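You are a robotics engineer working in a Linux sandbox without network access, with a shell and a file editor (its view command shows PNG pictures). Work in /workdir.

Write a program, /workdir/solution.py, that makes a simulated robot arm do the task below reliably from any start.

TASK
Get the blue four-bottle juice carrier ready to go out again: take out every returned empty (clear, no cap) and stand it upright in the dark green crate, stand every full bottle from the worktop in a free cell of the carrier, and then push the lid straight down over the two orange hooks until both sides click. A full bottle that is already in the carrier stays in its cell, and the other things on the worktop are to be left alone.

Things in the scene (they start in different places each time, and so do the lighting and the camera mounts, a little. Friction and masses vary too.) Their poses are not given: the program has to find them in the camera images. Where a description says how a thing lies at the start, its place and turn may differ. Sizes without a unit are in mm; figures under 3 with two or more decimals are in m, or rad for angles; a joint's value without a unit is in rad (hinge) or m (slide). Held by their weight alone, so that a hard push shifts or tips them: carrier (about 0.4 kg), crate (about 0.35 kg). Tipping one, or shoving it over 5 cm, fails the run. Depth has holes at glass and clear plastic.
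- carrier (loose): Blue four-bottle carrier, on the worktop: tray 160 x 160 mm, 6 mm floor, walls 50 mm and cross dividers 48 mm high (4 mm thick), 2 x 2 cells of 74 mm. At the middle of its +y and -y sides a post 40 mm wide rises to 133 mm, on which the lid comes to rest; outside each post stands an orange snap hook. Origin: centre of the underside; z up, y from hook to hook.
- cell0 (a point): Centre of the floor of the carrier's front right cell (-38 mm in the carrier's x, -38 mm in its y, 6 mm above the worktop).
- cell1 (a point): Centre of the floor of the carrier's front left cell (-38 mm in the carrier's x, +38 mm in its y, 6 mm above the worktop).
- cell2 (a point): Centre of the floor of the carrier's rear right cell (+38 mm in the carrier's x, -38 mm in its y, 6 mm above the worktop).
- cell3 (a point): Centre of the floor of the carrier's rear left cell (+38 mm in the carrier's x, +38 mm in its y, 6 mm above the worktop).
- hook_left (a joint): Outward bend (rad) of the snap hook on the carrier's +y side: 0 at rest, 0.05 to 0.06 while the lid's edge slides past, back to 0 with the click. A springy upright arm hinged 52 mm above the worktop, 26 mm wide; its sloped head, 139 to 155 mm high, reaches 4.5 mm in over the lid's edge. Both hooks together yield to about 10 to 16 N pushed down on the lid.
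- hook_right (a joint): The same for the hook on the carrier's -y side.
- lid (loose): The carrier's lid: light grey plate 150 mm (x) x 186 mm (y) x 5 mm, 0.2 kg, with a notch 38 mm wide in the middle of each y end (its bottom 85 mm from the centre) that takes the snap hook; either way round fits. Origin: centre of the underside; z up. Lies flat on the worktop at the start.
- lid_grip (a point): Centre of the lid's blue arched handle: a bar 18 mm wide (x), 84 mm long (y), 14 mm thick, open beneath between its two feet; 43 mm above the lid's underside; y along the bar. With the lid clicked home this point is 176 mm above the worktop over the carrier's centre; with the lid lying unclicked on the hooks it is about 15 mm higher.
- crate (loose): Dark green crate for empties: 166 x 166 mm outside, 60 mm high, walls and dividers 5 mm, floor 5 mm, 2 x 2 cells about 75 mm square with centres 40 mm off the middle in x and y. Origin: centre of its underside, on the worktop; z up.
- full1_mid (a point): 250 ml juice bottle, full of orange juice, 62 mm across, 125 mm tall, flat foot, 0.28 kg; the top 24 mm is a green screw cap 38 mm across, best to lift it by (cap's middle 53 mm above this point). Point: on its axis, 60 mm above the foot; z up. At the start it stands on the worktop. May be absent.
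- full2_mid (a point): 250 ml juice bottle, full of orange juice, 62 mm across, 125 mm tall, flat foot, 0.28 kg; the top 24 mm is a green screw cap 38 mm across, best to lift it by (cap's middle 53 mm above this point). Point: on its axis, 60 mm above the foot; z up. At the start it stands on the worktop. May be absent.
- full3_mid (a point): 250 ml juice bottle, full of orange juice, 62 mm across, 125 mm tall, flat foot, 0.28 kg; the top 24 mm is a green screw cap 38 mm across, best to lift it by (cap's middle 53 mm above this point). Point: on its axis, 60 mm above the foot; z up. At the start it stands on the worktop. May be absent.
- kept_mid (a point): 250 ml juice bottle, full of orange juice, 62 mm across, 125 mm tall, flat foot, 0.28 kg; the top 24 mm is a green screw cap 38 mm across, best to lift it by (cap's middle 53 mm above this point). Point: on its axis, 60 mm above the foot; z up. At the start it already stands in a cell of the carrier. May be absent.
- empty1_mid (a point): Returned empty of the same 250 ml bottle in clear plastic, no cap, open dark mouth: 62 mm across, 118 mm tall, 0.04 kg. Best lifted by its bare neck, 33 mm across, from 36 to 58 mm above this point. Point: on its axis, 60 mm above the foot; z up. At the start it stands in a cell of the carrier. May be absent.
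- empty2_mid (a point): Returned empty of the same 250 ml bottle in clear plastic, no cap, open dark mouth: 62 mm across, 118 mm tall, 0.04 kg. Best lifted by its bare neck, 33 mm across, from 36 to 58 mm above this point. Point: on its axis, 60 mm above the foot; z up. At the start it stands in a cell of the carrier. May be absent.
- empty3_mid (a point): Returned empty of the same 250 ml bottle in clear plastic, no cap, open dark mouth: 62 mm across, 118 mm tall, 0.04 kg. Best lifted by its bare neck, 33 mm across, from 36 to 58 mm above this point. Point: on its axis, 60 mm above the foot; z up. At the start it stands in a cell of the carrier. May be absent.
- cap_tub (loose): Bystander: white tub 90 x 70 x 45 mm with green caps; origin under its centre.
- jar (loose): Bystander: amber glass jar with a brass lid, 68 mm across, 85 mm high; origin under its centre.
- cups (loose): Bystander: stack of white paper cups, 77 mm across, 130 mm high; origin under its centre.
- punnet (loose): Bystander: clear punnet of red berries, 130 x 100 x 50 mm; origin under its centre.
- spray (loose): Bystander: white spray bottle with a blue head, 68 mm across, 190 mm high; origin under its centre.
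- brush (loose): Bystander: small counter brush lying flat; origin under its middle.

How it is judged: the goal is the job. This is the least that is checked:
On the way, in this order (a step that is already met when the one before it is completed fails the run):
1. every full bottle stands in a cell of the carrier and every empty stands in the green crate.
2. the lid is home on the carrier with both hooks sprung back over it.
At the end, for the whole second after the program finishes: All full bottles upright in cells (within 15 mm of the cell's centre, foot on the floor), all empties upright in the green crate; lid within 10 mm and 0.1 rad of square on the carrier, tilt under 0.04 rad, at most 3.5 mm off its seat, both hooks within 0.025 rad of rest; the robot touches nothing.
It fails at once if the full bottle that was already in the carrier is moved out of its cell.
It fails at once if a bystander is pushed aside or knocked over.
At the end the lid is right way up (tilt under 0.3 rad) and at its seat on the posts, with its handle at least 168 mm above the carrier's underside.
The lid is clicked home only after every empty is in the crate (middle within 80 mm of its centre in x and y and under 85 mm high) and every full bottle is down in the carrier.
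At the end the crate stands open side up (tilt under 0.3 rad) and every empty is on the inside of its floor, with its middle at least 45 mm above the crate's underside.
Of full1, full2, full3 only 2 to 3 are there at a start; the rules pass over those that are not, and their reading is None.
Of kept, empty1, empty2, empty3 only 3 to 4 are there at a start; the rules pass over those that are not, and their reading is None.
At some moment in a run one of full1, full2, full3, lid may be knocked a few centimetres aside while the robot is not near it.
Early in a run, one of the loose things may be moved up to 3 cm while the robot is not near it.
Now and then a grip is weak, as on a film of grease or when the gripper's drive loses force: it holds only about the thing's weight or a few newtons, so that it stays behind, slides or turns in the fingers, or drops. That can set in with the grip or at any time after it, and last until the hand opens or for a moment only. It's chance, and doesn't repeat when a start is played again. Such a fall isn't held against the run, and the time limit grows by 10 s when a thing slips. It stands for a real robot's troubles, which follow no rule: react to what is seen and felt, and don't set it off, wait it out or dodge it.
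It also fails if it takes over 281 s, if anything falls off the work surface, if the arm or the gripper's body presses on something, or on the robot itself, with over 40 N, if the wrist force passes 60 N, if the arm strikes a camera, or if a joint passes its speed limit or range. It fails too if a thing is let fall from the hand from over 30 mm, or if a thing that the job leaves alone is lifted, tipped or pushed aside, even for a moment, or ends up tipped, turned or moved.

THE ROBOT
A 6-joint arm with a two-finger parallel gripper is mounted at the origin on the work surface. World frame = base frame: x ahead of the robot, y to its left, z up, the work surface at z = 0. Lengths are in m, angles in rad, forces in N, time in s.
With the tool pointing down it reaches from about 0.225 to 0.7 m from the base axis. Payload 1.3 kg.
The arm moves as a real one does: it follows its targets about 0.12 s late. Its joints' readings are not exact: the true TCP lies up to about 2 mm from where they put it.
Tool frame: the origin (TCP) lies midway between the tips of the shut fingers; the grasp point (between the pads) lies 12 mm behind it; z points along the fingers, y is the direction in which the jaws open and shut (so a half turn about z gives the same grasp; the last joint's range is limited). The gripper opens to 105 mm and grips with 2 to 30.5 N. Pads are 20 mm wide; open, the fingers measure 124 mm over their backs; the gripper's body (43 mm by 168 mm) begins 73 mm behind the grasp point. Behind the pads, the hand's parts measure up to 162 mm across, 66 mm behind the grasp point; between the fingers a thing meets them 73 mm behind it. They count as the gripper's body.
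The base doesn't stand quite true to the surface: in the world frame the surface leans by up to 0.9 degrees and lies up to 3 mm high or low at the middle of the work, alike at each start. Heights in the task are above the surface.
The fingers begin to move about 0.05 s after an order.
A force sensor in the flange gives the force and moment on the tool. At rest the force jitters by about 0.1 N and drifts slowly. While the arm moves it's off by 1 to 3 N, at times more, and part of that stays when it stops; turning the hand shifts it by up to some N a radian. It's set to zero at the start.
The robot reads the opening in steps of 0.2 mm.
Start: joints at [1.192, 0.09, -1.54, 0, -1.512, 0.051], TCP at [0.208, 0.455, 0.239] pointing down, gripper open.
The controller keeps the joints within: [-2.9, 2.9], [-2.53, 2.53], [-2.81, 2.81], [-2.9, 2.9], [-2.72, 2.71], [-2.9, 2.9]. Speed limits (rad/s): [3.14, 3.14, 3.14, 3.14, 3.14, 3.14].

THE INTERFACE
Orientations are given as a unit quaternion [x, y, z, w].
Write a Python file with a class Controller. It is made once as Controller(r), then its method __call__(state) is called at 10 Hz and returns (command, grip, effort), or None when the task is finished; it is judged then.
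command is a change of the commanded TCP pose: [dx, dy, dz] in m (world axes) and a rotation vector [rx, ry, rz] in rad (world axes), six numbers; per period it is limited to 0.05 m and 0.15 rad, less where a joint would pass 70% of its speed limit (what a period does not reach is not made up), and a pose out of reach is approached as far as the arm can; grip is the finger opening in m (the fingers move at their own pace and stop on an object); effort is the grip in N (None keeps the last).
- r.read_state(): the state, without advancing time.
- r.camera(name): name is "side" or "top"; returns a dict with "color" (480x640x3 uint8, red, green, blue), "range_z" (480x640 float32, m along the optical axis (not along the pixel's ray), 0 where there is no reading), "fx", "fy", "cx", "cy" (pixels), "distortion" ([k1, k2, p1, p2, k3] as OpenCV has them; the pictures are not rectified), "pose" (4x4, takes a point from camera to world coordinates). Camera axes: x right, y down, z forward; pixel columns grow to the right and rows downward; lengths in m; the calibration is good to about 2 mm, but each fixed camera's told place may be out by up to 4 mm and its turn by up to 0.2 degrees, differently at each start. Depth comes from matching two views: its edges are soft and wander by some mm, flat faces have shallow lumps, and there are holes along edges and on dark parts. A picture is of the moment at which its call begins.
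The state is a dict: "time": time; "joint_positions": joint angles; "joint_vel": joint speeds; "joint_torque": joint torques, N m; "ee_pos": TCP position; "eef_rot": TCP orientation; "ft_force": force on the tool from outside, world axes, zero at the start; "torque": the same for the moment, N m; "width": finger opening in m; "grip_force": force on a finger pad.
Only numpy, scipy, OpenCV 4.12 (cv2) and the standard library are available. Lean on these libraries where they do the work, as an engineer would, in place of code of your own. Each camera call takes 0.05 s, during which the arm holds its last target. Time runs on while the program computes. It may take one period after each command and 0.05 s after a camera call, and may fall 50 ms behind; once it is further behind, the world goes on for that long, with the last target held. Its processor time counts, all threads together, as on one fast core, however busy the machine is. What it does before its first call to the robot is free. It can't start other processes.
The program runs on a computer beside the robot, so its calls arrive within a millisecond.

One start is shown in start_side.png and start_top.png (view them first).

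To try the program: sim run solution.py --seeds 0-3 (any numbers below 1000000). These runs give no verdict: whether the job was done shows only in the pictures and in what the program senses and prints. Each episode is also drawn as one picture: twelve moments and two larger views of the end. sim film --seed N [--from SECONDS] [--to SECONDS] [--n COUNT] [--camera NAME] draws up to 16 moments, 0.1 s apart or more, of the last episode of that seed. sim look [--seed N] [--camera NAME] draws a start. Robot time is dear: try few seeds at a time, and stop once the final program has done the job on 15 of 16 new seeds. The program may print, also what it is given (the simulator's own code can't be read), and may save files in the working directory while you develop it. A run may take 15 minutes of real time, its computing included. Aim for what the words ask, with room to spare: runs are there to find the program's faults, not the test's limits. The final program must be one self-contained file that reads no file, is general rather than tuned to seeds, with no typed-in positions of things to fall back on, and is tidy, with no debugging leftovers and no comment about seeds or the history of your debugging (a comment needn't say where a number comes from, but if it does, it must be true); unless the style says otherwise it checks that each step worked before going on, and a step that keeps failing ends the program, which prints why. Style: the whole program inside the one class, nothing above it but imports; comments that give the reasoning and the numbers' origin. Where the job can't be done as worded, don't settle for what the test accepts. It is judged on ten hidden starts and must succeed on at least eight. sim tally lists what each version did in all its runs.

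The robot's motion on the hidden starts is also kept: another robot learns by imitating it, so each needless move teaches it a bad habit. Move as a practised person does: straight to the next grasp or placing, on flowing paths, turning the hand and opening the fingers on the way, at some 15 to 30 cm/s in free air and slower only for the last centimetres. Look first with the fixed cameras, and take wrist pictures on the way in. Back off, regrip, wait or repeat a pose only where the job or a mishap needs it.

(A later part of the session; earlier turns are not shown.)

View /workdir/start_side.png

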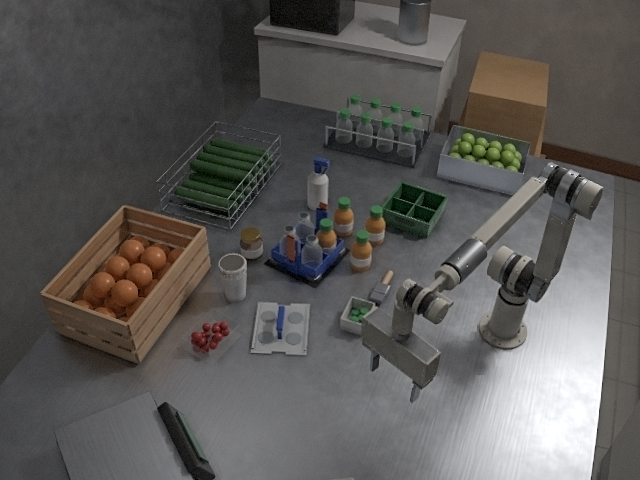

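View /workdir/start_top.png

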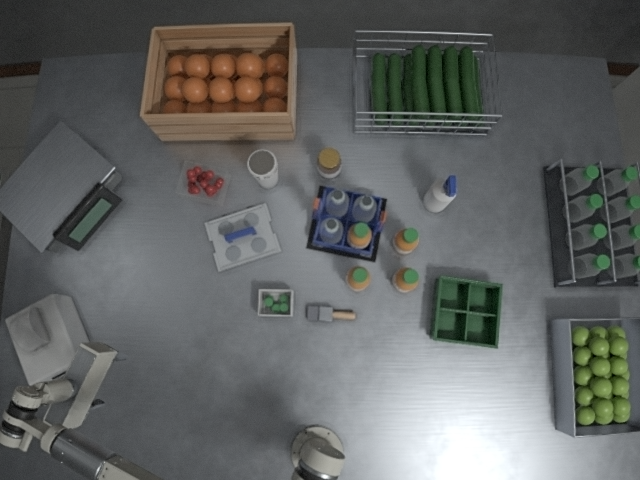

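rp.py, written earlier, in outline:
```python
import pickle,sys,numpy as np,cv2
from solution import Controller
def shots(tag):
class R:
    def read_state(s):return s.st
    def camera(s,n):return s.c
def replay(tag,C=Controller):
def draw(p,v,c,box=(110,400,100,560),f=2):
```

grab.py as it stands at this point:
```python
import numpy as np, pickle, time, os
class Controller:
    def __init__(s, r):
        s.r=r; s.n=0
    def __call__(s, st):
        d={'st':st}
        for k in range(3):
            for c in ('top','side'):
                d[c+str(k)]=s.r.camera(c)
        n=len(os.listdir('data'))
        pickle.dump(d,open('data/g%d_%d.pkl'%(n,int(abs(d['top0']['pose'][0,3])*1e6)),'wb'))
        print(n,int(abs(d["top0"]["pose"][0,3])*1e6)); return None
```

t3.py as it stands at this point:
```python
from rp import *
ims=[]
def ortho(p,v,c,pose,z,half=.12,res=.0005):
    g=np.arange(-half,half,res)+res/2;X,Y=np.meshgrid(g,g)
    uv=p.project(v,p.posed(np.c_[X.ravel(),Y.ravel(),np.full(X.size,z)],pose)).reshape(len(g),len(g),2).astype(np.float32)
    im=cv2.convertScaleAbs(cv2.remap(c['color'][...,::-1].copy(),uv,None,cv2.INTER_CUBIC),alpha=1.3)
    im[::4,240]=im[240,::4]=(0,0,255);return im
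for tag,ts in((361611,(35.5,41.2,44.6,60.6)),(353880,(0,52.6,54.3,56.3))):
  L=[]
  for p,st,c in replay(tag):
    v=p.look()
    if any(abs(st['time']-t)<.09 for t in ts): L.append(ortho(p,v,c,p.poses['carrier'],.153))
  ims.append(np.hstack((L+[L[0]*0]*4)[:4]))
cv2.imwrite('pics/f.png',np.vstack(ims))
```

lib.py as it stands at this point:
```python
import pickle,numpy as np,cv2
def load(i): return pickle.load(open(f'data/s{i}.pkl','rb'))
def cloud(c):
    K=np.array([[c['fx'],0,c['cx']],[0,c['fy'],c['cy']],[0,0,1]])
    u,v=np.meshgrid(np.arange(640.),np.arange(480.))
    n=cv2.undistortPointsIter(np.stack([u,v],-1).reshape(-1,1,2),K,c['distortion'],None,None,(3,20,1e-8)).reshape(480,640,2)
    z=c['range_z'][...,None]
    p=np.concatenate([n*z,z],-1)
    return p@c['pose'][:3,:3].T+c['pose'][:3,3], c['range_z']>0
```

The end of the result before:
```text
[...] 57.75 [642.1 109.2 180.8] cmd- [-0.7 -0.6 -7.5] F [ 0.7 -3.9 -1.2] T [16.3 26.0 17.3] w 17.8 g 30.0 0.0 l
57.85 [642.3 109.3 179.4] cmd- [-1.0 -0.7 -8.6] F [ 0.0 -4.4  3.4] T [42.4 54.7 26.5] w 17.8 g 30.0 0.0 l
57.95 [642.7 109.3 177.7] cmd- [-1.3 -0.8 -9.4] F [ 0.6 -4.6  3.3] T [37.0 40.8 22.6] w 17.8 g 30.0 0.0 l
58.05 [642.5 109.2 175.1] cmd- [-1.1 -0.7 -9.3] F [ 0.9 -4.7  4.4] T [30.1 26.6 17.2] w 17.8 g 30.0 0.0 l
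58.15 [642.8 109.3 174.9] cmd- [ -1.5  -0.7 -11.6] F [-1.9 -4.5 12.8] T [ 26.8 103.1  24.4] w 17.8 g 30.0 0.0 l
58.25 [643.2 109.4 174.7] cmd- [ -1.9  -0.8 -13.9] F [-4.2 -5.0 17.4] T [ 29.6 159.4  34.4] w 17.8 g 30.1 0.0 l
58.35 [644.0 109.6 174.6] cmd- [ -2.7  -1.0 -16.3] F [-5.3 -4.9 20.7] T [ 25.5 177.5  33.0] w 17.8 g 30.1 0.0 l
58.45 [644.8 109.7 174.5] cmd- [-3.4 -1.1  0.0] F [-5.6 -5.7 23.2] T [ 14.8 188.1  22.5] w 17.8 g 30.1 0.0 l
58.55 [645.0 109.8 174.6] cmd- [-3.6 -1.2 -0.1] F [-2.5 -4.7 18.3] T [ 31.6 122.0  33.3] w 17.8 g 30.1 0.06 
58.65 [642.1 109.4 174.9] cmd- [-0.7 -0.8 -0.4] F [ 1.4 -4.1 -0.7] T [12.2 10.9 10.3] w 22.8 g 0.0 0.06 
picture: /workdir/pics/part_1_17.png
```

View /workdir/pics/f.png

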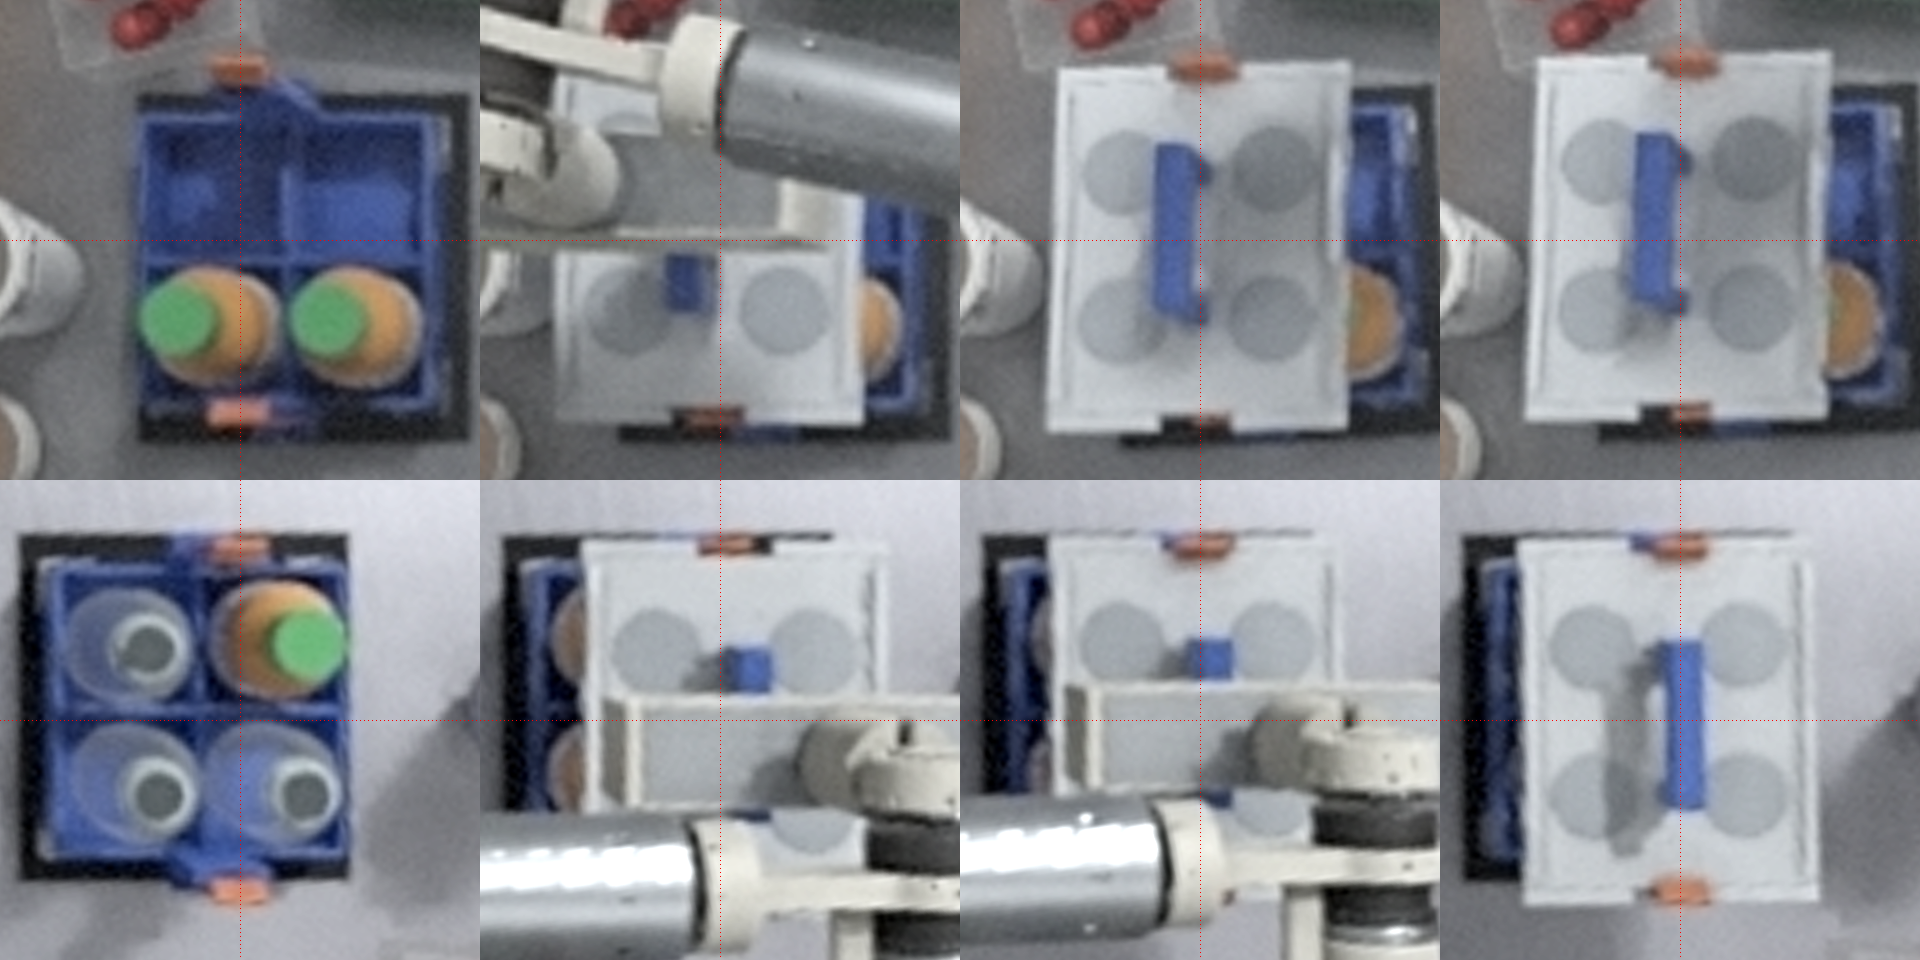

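```bash
cd /workdir; cat > t4.py <<'E'
import pickle,sys,numpy as np
for tag in sys.argv[1:]:
  d=pickle.load(open(f'data/r{tag}.pkl','rb'));L=d['log']
  C=[e[2]['carrier'] for e in d['ev']][-1];a=(C[2]+np.pi/2)%np.pi-np.pi/2;R=np.array([[np.cos(a),np.sin(a),0],[-np.sin(a),np.cos(a),0],[0,0,1]])
  I=[i for i,l in enumerate(L) if l[4]=='lid'];hang=L[I[0]][2][2]
  k=next(i for i in I if L[i][2][2]>.17 and L[i][2][2]<hang+.159 and np.linalg.norm(L[i][2][:2]-C[:2])<.02)
  W=np.array([np.r_[R@l[0]['ft_force'],R@l[0]['torque']] for l in L]);b=W[k-3:k+1].mean(0)
  print(tag,'hang %.1f'%(hang*1000))
  o=[]
  for i in range(k+1,k+16):
    if L[i][4]!='lid':break
    f,t=W[i,:3]-b[:3],W[i,3:]-b[3:];t=t-np.cross([0,0,-.18],f)
    o.append(((L[i][2][2]-hang)*1000,f[2],f[1],t[0]*100,f[0],-t[1]*100,t[2]*100))
  for n,r in zip(('z','Fz','Fy','Mx','Fx','-My','Mz'),np.array(o).T):print('%4s'%n,' '.join('%6.1f'%x for x in r))
E
python3 t4.py 361611 332398 360447 320802 354434 343082 353880 334797
```

```text
361611 hang 32.2
   z  154.1  152.6  151.3  149.5  147.5  144.3  142.2  142.0  141.8
  Fz   -0.2    3.7    5.6    6.7   10.7    4.5   12.1   17.7   23.1
  Fy    0.5    0.7    0.3   -0.4   -0.6    0.2    0.9    0.9    0.7
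  Mx  -10.7  -28.0  -41.2  -35.1  -40.6  -43.1  -28.0  -16.8  -12.1
  Fx   -0.4   -0.6   -1.1   -0.9   -1.7    1.6   -0.7   -3.5   -5.5
 -My    6.7  -12.1  -14.4  -13.5  -15.9  -18.8  -40.8  -45.1  -52.0
  Mz    0.9   -6.6  -11.5  -12.2  -13.0    3.9    4.6   -0.3   -7.9
332398 hang 33.2
   z  153.8  151.6  149.6  147.4  145.7  143.9  141.9  138.1  134.7  132.8  132.7  132.7
  Fz   -0.2    1.2    2.0    2.9    6.5    9.3    6.2    6.8    7.0   13.0   19.5   24.4
  Fy   -0.1   -0.4   -1.0   -2.5   -1.3   -1.2   -2.0   -4.8   -0.5   -2.6   -1.5   -1.5
  Mx   -0.6   -4.7   -0.8   21.6    9.7    8.7   34.9   42.7  -52.0  -32.4  -38.9  -32.7
  Fx    0.2   -0.2   -0.3    0.2   -0.6   -0.5   -0.4    0.1   -0.3   -3.7   -6.7   -8.4
 -My   -2.1   -0.4    3.1   -7.0   -1.2   -2.9    1.7   12.9   10.9    5.4   -4.3  -17.9
  Mz    1.8    1.0    1.2    3.5    3.3    1.8    3.5   -4.2    2.8    4.9    3.9    4.9
360447 hang 30.5
   z  154.4  151.8  150.0  148.3  146.3  144.2  138.2  134.4  134.4  134.3  134.3  134.3
  Fz   -0.3   -0.1    2.8    4.3    6.4    4.9    1.2    4.1    8.1   13.5   18.6   23.5
  Fy   -0.4   -0.3   -0.1    0.0   -0.1   -0.3    1.5    0.4   -0.7   -1.0   -1.0   -1.9
  Mx    7.8    4.3    2.5    1.7    6.4   20.8  -15.6    9.2    5.4   -0.4   -6.1    5.9
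  Fx    0.3    0.2    0.0   -0.4    0.0    0.0   -0.2   -1.0   -1.5   -3.1   -4.5   -5.9
 -My   -6.4   -4.8   -6.6    3.5   -5.1    2.6    9.4   -2.6  -12.9  -21.8  -31.2  -43.7
  Mz   -0.0   -0.3   -0.2   -0.5   -1.5   -0.4   -2.7   -1.1    0.5   -0.0    2.4    2.8
320802 hang 31.8
   z  153.8  151.1  148.9  147.5  145.6  143.6  141.2  135.3  132.6  132.5  132.5  132.5
  Fz   -0.5   -0.1    2.0    3.6    5.6    8.1    4.0    0.7    7.5   10.6   16.0   21.8
  Fy    0.3    0.3   -0.2   -0.3   -0.0   -0.1   -0.3   -0.2   -1.6   -1.8   -2.3   -2.8
  Mx   -4.9   -3.6    2.9    4.8   -1.1    1.0   41.0   14.7    4.9   -1.4  -12.4  -14.1
  Fx    0.3    0.2   -0.1    0.0    0.4    0.3    0.6    0.5   -2.0   -2.6   -4.6   -6.2
 -My   -4.3   -2.6   -4.3   -7.7  -12.1  -11.8   -7.9   -3.8   -5.5  -11.7  -14.9  -31.0
  Mz    0.3   -0.4    0.6    1.4    0.4    0.4    0.7    1.5   -1.0   -2.1    0.8   -0.5
354434 hang 29.2
   z  154.0  151.2  149.1  147.7  145.9  144.1  142.6  135.8  132.7  132.6  132.6  132.6  132.6
  Fz    0.1   -0.7    1.7    3.7    5.3    7.7    7.0    1.8    6.4   11.3   16.2   22.1   25.8
  Fy   -0.5    0.1    0.8    0.3    0.7    0.8   -0.5    0.2   -0.3    0.1    0.7    1.1    2.1
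  Mx    9.7   -3.4   -6.3   -0.6   -6.7   -9.1   32.3    3.3    6.5    7.0    2.1   10.5    2.9
  Fx   -0.2   -0.3   -0.4   -0.4   -0.3   -0.7   -0.8    0.1   -2.0   -3.0   -4.5   -6.3   -7.3
 -My    4.0    6.0    5.3    4.5    3.8   10.1    9.7    1.9    8.6    3.4   -5.4  -12.6  -25.6
  Mz    0.7    0.1    1.0   -1.0   -0.6   -0.9    2.7   -1.7    0.4    1.3    2.0    0.5    1.2
343082 hang 28.9
   z  154.0  151.5  149.8  147.7  146.1  144.2  142.7  138.2  133.4  133.0  133.0  132.9
  Fz    0.2    1.2    1.5    3.7    4.9    7.2    6.4    3.4    3.4   12.1   17.1   21.9
  Fy   -0.6    1.4    1.5    0.7    0.8    1.2    1.5    4.3    1.5   -0.3   -1.3   -2.2
  Mx   11.5  -10.2   -7.6    0.1   -2.1  -10.2  -32.5  -48.3   28.0   32.5   34.0   38.9
  Fx   -0.4   -0.7   -0.3   -0.8   -1.0   -0.7   -0.1    0.5   -0.3   -2.8   -4.5   -5.5
 -My   10.2   11.1    4.9   11.4   14.5   10.2   -9.1    3.9    3.2   -7.4   -6.8  -23.1
  Mz   -0.9    0.3    0.0    1.8    1.4    1.5   -2.3    3.5   -2.4    3.0   -0.6    0.0
353880 hang 28.9
   z  155.5  153.5  151.7  150.2  148.5  146.7  144.6  142.3  138.7  134.2  133.1  133.1  133.0
  Fz   -0.2   -0.0    0.7    1.3    2.4    5.2    7.4    4.6    6.4    5.2   12.4   18.5   23.1
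  Fy   -0.7   -0.4    0.2    1.2    1.5    1.0    1.0    1.8    4.8    3.1    1.6    1.4    1.7
  Mx   10.7    5.3    2.0   -9.0  -11.6   -6.5   -8.2  -36.5  -38.5   30.9   40.3   42.7   35.5
  Fx   -0.7   -0.2    0.0    0.3   -0.8   -0.8   -0.7   -0.7    0.0    0.6   -4.2   -5.6   -7.1
 -My   13.3    5.1   -0.7   -6.4   14.3    9.8    8.9   12.2   13.5    0.3   -0.2  -12.5  -20.4
  Mz   -0.6   -0.3   -0.5   -1.4   -1.3   -2.4   -1.6    0.2    5.2   -3.7   -4.3   -1.8   -2.2
334797 hang 30.4
   z  155.1  151.8  149.8  147.6  145.8  144.0  142.1  139.0  137.5  135.6  132.3  132.2  132.2
  Fz    0.7    1.4    2.1    3.5    6.8    8.7    6.7    7.6   13.2    5.0   15.0   20.8   25.9
  Fy   -0.6    0.3    1.0    2.1    1.7    1.4    2.8    2.8    5.0    5.3    1.2    0.1   -0.2
  Mx   10.9   -1.8   -4.6  -17.8  -19.2  -14.2  -51.4  -33.4  -48.8   -4.2   37.5   41.4   42.1
  Fx   -0.1   -0.2   -0.8   -0.4   -0.2   -0.0   -0.3    0.2   -2.2    2.3   -1.2   -6.7   -7.9
 -My    3.5    3.1   13.9    8.2   -2.8   -5.4    3.9    1.2   -6.0   -6.9  -20.7  -22.7  -36.1
  Mz   -0.5    0.6   -0.8    1.0    0.3    0.6   -1.4    3.1    0.9    6.6   -2.2   -1.7    0.0
```

```bash
cd /workdir; cat > t5.py <<'E'
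import pickle,sys,numpy as np
from scipy.spatial.transform import Rotation as R
np.set_printoptions(precision=4,suppress=True)
d=pickle.load(open('data/r361611.pkl','rb'))
for l in d['log']:
  if 40.6<l[0]['time']<42.8: print('%.2f'%l[0]['time'],(R.from_matrix(d['table'][:3,:3].T)*R.from_quat(l[0]['eef_rot'])).as_euler('ZYX'),l[2])
for e in d['ev']:
  if e[0]>30: print('%.1f'%e[0],e[2]['carrier'])
E
python3 t5.py; sim film --seed 17 --from 41.2 --to 42.7 --n 6 --camera top
```

```text
40.65 [-1.5601  0.0008 -3.1377] [ 0.5916 -0.0075  0.2183]
40.75 [-1.5717  0.0012 -3.1376] [0.6031 0.0177 0.2201]
40.85 [-1.5833  0.0016 -3.1374] [0.6147 0.0427 0.2206]
40.95 [-1.5937  0.0019 -3.137 ] [0.6256 0.0663 0.2193]
41.05 [-1.6017  0.0022 -3.1368] [0.6341 0.0852 0.2155]
41.15 [-1.6067  0.0016 -3.1395] [0.6388 0.0966 0.2085]
41.25 [-1.6086  0.0013 -3.1388] [0.6414 0.1004 0.2008]
41.40 [-1.6098  0.0009 -3.1389] [0.642  0.1007 0.1952]
41.50 [-1.6099  0.0005 -3.1408] [0.6412 0.1005 0.1916]
41.60 [-1.6091  0.0003  3.1415] [0.6408 0.1004 0.1886]
41.70 [-1.6087  0.0004 -3.1412] [0.6408 0.1004 0.1863]
41.80 [-1.6087  0.0006 -3.1399] [0.641  0.1004 0.1849]
41.90 [-1.6087  0.0004 -3.1378] [0.6415 0.1003 0.1836]
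42.00 [-1.6086  0.0004 -3.1362] [0.6418 0.1002 0.1818]
42.10 [-1.6086  0.0004 -3.1356] [0.6419 0.1    0.1798]
42.20 [-1.6074  0.0004 -3.1351] [0.6422 0.1    0.1765]
42.30 [-1.6073  0.0003 -3.1359] [0.6421 0.1    0.1744]
42.40 [-1.6074  0.0009 -3.1336] [0.6427 0.1001 0.1742]
42.50 [-1.6075  0.0015 -3.131 ] [0.6433 0.1002 0.1741]
42.60 [-1.6075  0.0017 -3.13  ] [0.6436 0.1003 0.174 ]
42.70 [-1.6075  0.0004 -3.1372] [0.6419 0.1    0.1727]
31.1 [0.6362 0.1047 3.0968]
33.4 [0.6362 0.1047 3.0968]
34.9 [0.6362 0.1047 3.0968]
35.5 [0.6363 0.1043 3.1013]
37.0 [0.6365 0.104  3.1033]
37.8 [0.6366 0.1042 3.1042]
38.1 [0.6364 0.104  3.1034]
40.0 [0.6363 0.1043 3.1034]
40.3 [0.6363 0.1043 3.1034]
42.7 [0.6363 0.1043 3.1034]
44.6 [0.6363 0.1043 3.1034]
46.0 [0.6363 0.1043 3.1034]
47.0 [0.6363 0.1043 3.1034]
47.5 [0.6363 0.1043 3.1034]
48.9 [0.6363 0.1043 3.1034]
49.9 [0.6363 0.1043 3.1034]
51.9 [0.6363 0.1043 3.1034]
53.2 [0.6363 0.1043 3.1034]
54.2 [0.6363 0.1043 3.1034]
54.7 [0.6363 0.1043 3.1034]
56.0 [0.6363 0.1043 3.1034]
58.6 [0.6363 0.1043 3.1034]
60.6 [0.6363 0.1043 3.1034]
62.0 [0.6363 0.1043 3.1034]
picture: /workdir/pics/part_2_17.png
```

```bash
cd /workdir; sim film --seed 17 --from 41.0 --to 42.6 --n 9 --camera side; python3 -c "
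import cv2;im=cv2.imread('pics/part_3_17.png');print(im.shape)"; cat > t6.py <<'E'
from rp import *
ims=[]
for p,st,c in replay(361611):
    if st['time']==0 or 40<st['time']<45:
        p.look()
    if 40<st['time']<45: ims.append(cv2.resize(cv2.convertScaleAbs(c['color'][165:265,235:345,::-1],alpha=1.4),None,fx=7,fy=7,interpolation=cv2.INTER_CUBIC));print(st['time'])
cv2.imwrite('pics/f.png',np.vstack([np.hstack(ims[-4:-2]),np.hstack(ims[-2:])]))
E
python3 t6.py
```

View /workdir/pics/f.png

View /workdir/pics/part_3_17.png

```text
picture: /workdir/pics/part_3_17.png
(900, 1200, 3)
40.3
41.25
42.7
44.65
```

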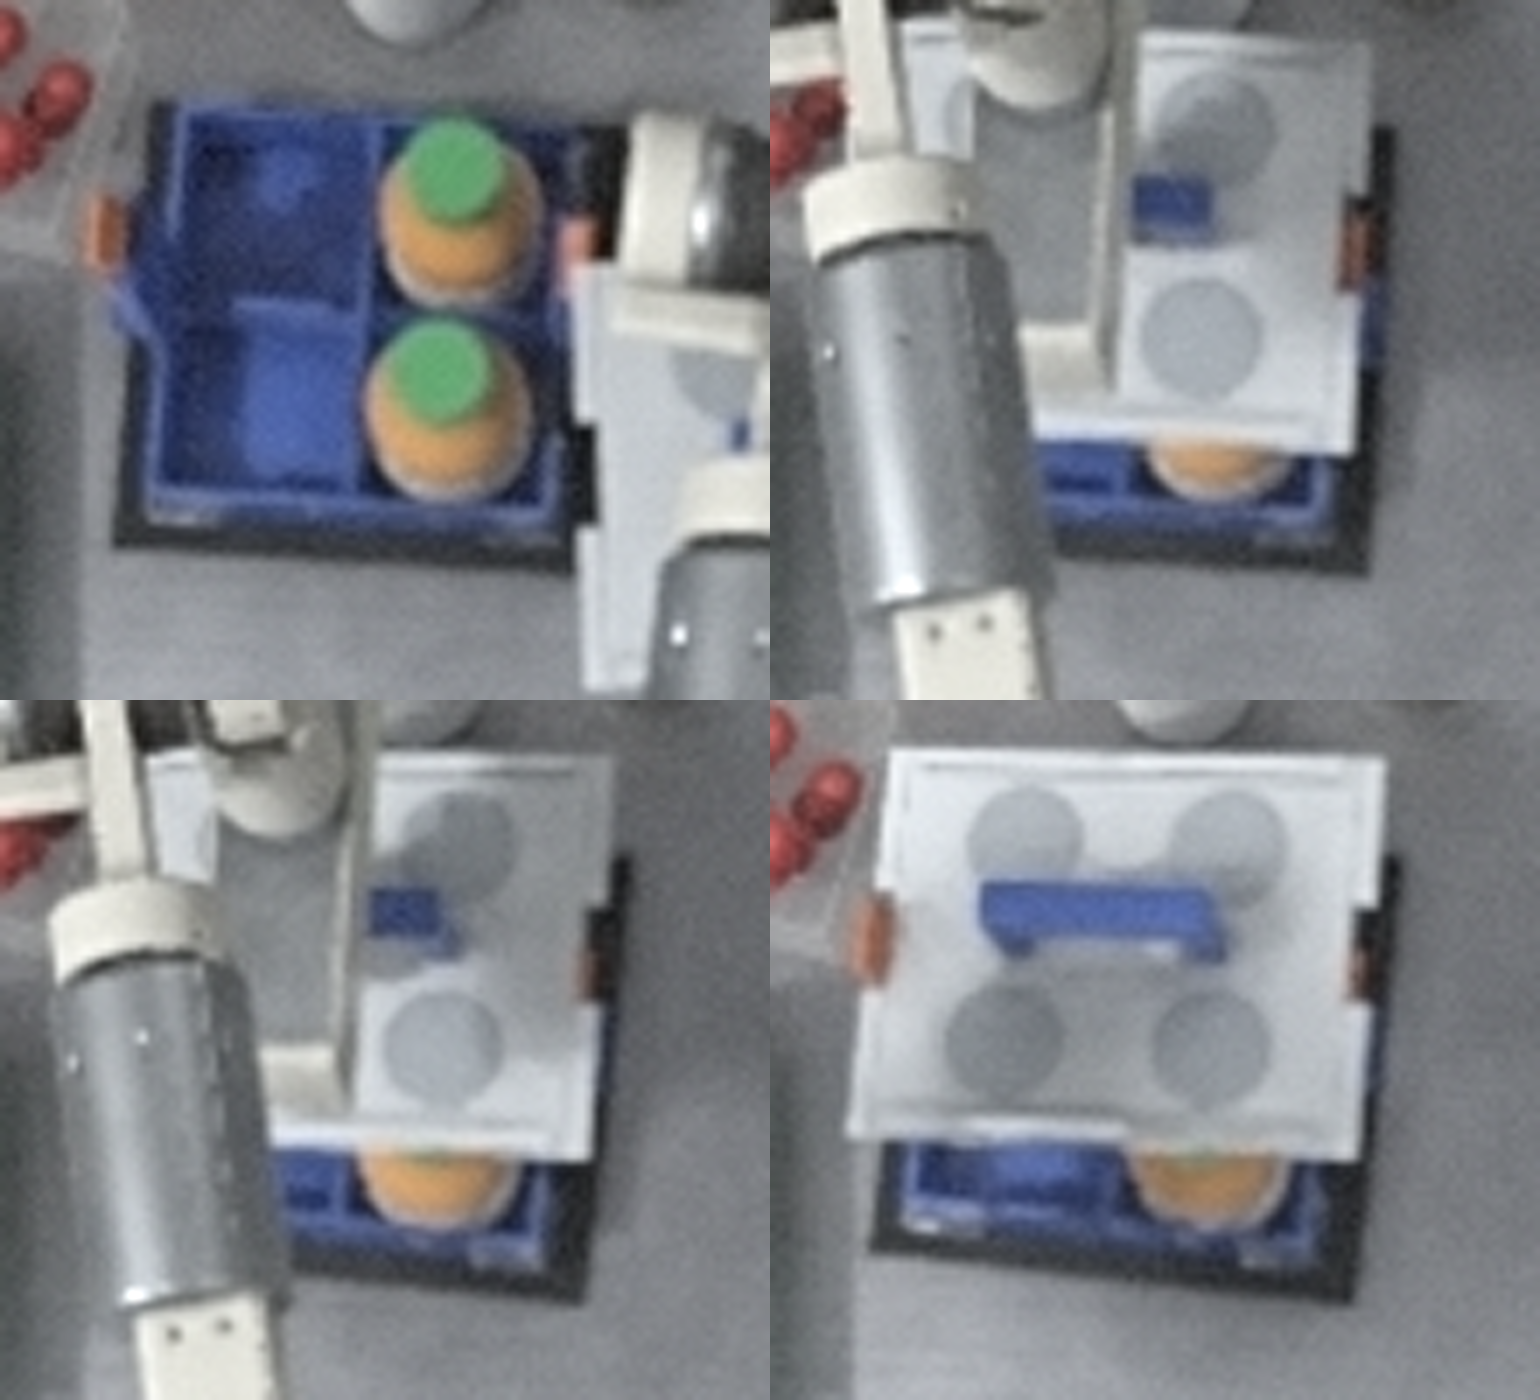

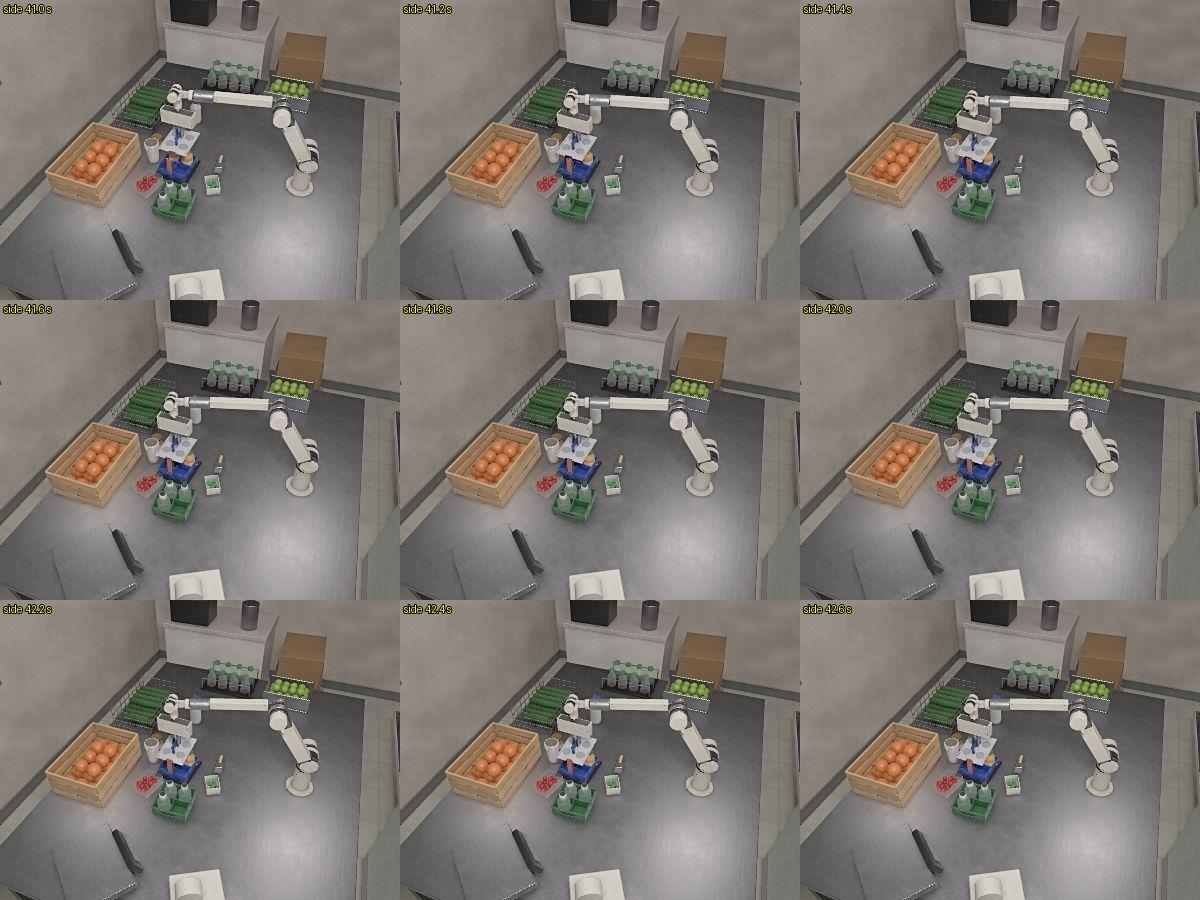

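```bash
cd /workdir; mkdir -p data/st; cat > grab.py <<'E'
import pickle
class Controller:
    def __init__(s, r): s.r=r
    def __call__(s, st):
        c=s.r.camera('top');tag=int(c['pose'][0,3]*1e6)
        pickle.dump((st,c),open(f'data/st/{tag}.pkl','wb'));print(tag)
E
sim run grab.py --seeds 13-62 | grep -v peaks | tr -d '\n' | sed 's/: ran ([0-9.]* s)  printed: */=/g; s/seed/ /g' > seeds.txt; cat seeds.txt
cat > t7.py <<'E'
from rp import *
import glob
def starts():
    for i in range(12):
        d=pickle.load(open(f'data/s{i}.pkl','rb'));yield str(i),d['st'],d['top0']
    for f in sorted(glob.glob('data/st/*')): yield f[8:-4],*pickle.load(open(f,'rb'))
if __name__=='__main__':
  for n,st,c in starts():
    r=R();r.st,r.c=st,c;p=Controller(r);v=p.take_picture()
    im=c['color'].astype(np.float32);rad=np.hypot(v.points[...,0],v.points[...,1]);tb=(abs(v.z)<.01)&(rad<.75)
    w=np.median(im[tb],0);im*=w.mean()/w;R_,G,B=cv2.split(im);gr=G-(R_+B)/2;bl=B-(R_+G)/2
    caps=[int(np.median(gr[px])) for px in p.blobs(p.morph((v.z>.112)&(v.z<.14)&(rad<.78)&~v.hidden&(rad>.2),cv2.MORPH_OPEN,5),30)]
    hs=[(int(np.median(bl[px])),len(px[0])) for px in p.blobs((bl>10)&(v.z>.025)&(v.z<.07)&(rad<.78)&(abs(v.points[...,1])>.25),70)]
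    print(n,w,sorted(caps),hs,np.percentile(gr[tb],[50,90]).round(),np.percentile(bl[tb],[50,90]).round())
E
python3 t7.py
```

```text
  13=356727  14=353880  15=328734  16=334797  17=361611  18=342513  19=355003  20=354735  21=354355  22=328325  23=345428  24=345398  25=330547  26=360764  27=332535  28=355166  29=357518  30=337301  31=333256  32=347980  33=353338  34=334894  35=349448  36=351402  37=330324  38=331549  39=339298  40=339405  41=322401  42=333178  43=356931  44=350845  45=331782  46=345838  47=355768  48=340970  49=335455  50=353410  51=357521  52=363121  53=353195  54=357404  55=338382  56=354110  57=334243  58=330057  59=333110  60=358970  61=333366  62=34983050 run0 [110. 112. 114.] [-10, 0, 1, 1, 2, 2, 33, 34, 34, 35, 35, 36] [(39, 258)] [0. 1.] [-0.  1.]
1 [129. 134. 135.] [0, 0, 1, 1, 2, 3, 36, 42, 42, 42, 42, 44] [(52, 198)] [-0.  0.] [-0.  1.]
2 [109. 110. 112.] [1, 1, 1, 1, 2, 2, 34, 34, 35, 36, 36, 36, 38] [(36, 198)] [0. 1.] [0. 1.]
3 [114. 113. 116.] [3, 4, 4, 4, 6, 41, 42, 44, 49, 49, 51, 52] [(39, 209)] [-0.  1.] [0. 1.]
4 [151. 150. 157.] [5, 5, 5, 6, 51, 52, 53, 56, 58] [(48, 203)] [-0.  1.] [0. 1.]
5 [116. 116. 123.] [3, 4, 4, 5, 5, 42, 42, 46, 46, 47] [(44, 222)] [0. 4.] [-1.  0.]
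6 [144. 143. 149.] [3, 3, 4, 8, 41, 42, 43, 44, 47, 47, 49] [(39, 219)] [-0.  1.] [-1.  0.]
7 [135. 138. 139.] [-18, 0, 0, 0, 1, 1, 41, 43, 44, 49, 50, 51] [(64, 157)] [-0.  1.] [-0.  1.]
8 [116. 120. 124.] [2, 2, 2, 2, 4, 39, 39, 39, 40, 41, 41] [(38, 125)] [-0.  0.] [-0.  1.]
9 [124. 128. 128.] [-1, 1, 1, 1, 35, 36, 41, 42, 42, 43] [(40, 181)] [-0.  0.] [0. 1.]
10 [113. 116. 122.] [1, 2, 2, 2, 2, 2, 32, 35, 35, 39, 39, 40] [(37, 179)] [0. 1.] [-1.  0.]
11 [142. 145. 145.] [1, 2, 2, 2, 3, 41, 42, 45, 45, 45, 46, 46] [(59, 213)] [-0.  0.] [-0.  0.]
322401 [132. 132. 134.] [0, 1, 2, 2, 25, 31, 32, 36, 39, 40, 41] [(44, 201)] [0. 1.] [0. 1.]
328325 [137. 140. 144.] [0, 0, 0, 1, 1, 2, 40, 40, 42, 46, 46, 48, 49] [(51, 271)] [-0.  0.] [1. 1.]
328734 [132. 133. 134.] [-16, 0, 0, 2, 2, 2, 22, 28, 29, 31, 38, 39, 41] [(31, 201)] [1. 1.] [0. 1.]
330057 [158. 162. 167.] [0, 1, 1, 2, 2, 42, 44, 45, 45, 47, 48] [(46, 192)] [0. 1.] [-0.  1.]
330324 [113. 116. 119.] [0, 0, 1, 2, 2, 35, 38, 38, 38, 39, 39] [(48, 185)] [-0.  1.] [-0.  0.]
330547 [118. 117. 123.] [3, 3, 3, 3, 3, 4, 32, 37, 37, 42, 43, 44] [(35, 186)] [0. 1.] [0. 1.]
331549 [116. 121. 121.] [0, 0, 0, 0, 27, 31, 31, 32, 37, 38, 39] [(45, 198)] [0. 1.] [-0.  0.]
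331782 [135. 135. 138.] [3, 3, 3, 6, 41, 47, 48, 48, 49, 50, 54] [(49, 206)] [0. 1.] [1. 1.]
332535 [118. 122. 124.] [-1, 1, 1, 1, 31, 33, 35, 37, 38, 39] [(47, 209)] [0. 1.] [0. 1.]
333110 [128. 130. 134.] [2, 2, 3, 3, 3, 36, 41, 43, 43, 43, 44, 44] [(54, 219)] [-0.  0.] [-0.  0.]
333178 [122. 122. 126.] [0, 1, 2, 2, 2, 36, 42, 42, 42, 42, 43] [(45, 162)] [0. 1.] [-0.  0.]
333256 [143. 142. 143.] [1, 1, 3, 3, 3, 38, 38, 40, 41, 47, 47, 47] [(52, 228)] [0. 1.] [0. 1.]
333366 [144. 142. 147.] [2, 3, 3, 4, 43, 45, 46, 47, 47, 49] [(55, 182)] [0. 1.] [-1.  0.]
334243 [119. 119. 124.] [3, 3, 3, 3, 4, 40, 40, 40, 40, 40, 41, 41] [(38, 224)] [0. 1.] [0. 1.]
334797 [119. 125. 124.] [-1, 0, 0, 0, 31, 31, 32, 34, 38, 39] [(52, 193)] [0. 1.] [-1.  0.]
334894 [108. 109. 112.] [0, 1, 1, 1, 1, 2, 32, 35, 35, 36, 39] [(35, 188)] [0. 1.] [-0.  0.]
335455 [114. 115. 114.] [0, 0, 0, 0, 1, 1, 32, 36, 36, 37, 38, 38, 39] [(40, 208)] [-0.  1.] [1. 2.]
337301 [129. 130. 130.] [-16, 0, 0, 1, 1, 1, 30, 31, 33, 41, 42] [(36, 179)] [-1.  0.] [1. 1.]
338382 [115. 118. 118.] [0, 0, 1, 1, 34, 37, 37, 37, 38, 38, 39] [(38, 212)] [0. 1.] [-1.  0.]
339298 [113. 116. 118.] [-1, 0, 0, 1, 1, 29, 32, 33, 34, 35, 36, 38] [(35, 192)] [-0.  0.] [0. 1.]
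339405 [121. 123. 123.] [-1, 0, 0, 0, 1, 1, 27, 32, 34, 35, 36, 36] [(38, 200)] [-0.  0.] [-0.  1.]
340970 [118. 120. 121.] [0, 0, 1, 2, 2, 2, 35, 35, 37, 38, 38] [(42, 227)] [-1.  0.] [0. 1.]
342513 [140. 146. 150.] [-1, 2, 2, 2, 3, 48, 49, 50, 52, 56] [(63, 215)] [1. 1.] [-0.  1.]
345398 [125. 125. 127.] [-11, 1, 1, 1, 2, 2, 2, 37, 38, 38, 39, 40, 40, 42, 43] [(34, 194)] [-0.  0.] [1. 1.]
345428 [128. 129. 136.] [3, 4, 4, 4, 6, 33, 42, 43, 44, 45, 45, 47] [(45, 186)] [0. 1.] [-1.  0.]
345838 [130. 131. 137.] [5, 5, 5, 5, 5, 5, 46, 46, 48, 52, 52, 52] [(58, 195)] [0. 1.] [0. 1.]
347980 [137. 138. 137.] [-3, 0, 0, 2, 2, 41, 42, 42, 44, 46, 47] [(54, 194)] [-0.  0.] [-0.  0.]
349448 [150. 156. 158.] [0, 0, 0, 0, 0, 34, 34, 35, 36, 47, 47, 47, 49] [(55, 221)] [-0.  0.] [-0.  1.]
349830 [153. 155. 159.] [0, 0, 0, 2, 2, 2, 37, 42, 43, 45, 49, 50, 50] [(58, 198)] [-0.  0.] [0. 1.]
350845 [121. 125. 124.] [-1, -1, 0, 0, 0, 0, 34, 34, 34, 36, 36, 36] [(38, 229)] [-0.  0.] [0. 1.]
351402 [112. 117. 122.] [0, 0, 0, 1, 1, 27, 27, 33, 35, 36] [(39, 193)] [-0.  0.] [0. 1.]
353195 [118. 118. 121.] [2, 2, 3, 3, 3, 38, 41, 42, 43, 44, 45] [(31, 221)] [1. 1.] [-0.  0.]
353338 [128. 130. 130.] [0, 1, 1, 2, 2, 3, 40, 40, 41, 41, 45, 46, 47] [(51, 205)] [-1.  0.] [0. 1.]
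353410 [124. 125. 125.] [-2, 0, 0, 1, 1, 29, 32, 33, 34, 41, 43] [(51, 185)] [1. 1.] [-1.  0.]
353880 [108. 109. 114.] [2, 2, 2, 3, 3, 3, 40, 40, 41, 42, 43, 45, 47] [(46, 242)] [0. 1.] [-0.  1.]
354110 [126. 129. 129.] [-1, 0, 0, 1, 1, 1, 37, 37, 38, 38, 39, 39] [(38, 211)] [0. 1.] [0. 1.]
354355 [123. 125. 127.] [1, 1, 2, 3, 25, 33, 35, 40, 41, 42] [(45, 203)] [0. 1.] [0. 1.]
354735 [124. 125. 131.] [1, 2, 2, 2, 3, 35, 39, 39, 42, 42, 43] [(36, 199)] [0. 1.] [-0.  1.]
355003 [119. 122. 121.] [-1, 0, 0, 0, 28, 31, 35, 36, 39, 40, 41] [(36, 181)] [-1.  0.] [1. 1.]
355166 [109. 111. 112.] [-14, 1, 1, 1, 2, 2, 2, 29, 32, 33, 34, 37, 39, 39] [(42, 190)] [-1.  0.] [1. 1.]
355768 [129. 134. 132.] [-2, -2, 0, 0, 36, 36, 37, 38, 40, 41] [(50, 229)] [0. 1.] [0. 1.]
356727 [125. 131. 130.] [-2, -2, -1, 0, 0, 0, 32, 32, 32, 33, 33] [(25, 239)] [0. 1.] [0. 1.]
356931 [109. 112. 115.] [1, 2, 2, 3, 3, 37, 37, 37, 38, 38, 38, 38, 40] [(43, 228)] [-1.  0.] [0. 1.]
357404 [148. 153. 154.] [-2, -1, -1, 0, 0, 37, 38, 39, 45, 45, 47] [(47, 212)] [-0.  0.] [-0.  1.]
357518 [113. 118. 122.] [0, 2, 2, 2, 4, 34, 34, 35, 35, 35, 37, 38] [(35, 227)] [-0.  0.] [-0.  0.]
357521 [108. 113. 116.] [-2, 0, 1, 1, 30, 33, 34, 35, 35, 35] [(43, 212)] [-0.  0.] [-0.  1.]
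358970 [124. 128. 134.] [1, 2, 2, 2, 2, 29, 30, 32, 44, 46, 47] [(38, 213)] [-1.  0.] [-0.  1.]
360764 [154. 158. 162.] [0, 1, 1, 2, 2, 2, 41, 43, 44, 45, 48, 48] [(44, 191)] [0. 1.] [0. 1.]
361611 [116. 118. 122.] [1, 2, 2, 2, 3, 4, 36, 36, 36, 38, 41] [(34, 227)] [0. 1.] [0. 1.]
363121 [144. 146. 153.] [2, 3, 3, 3, 3, 45, 49, 50, 50, 51, 51, 52] [(46, 208)] [-1.  0.] [1. 1.]
```

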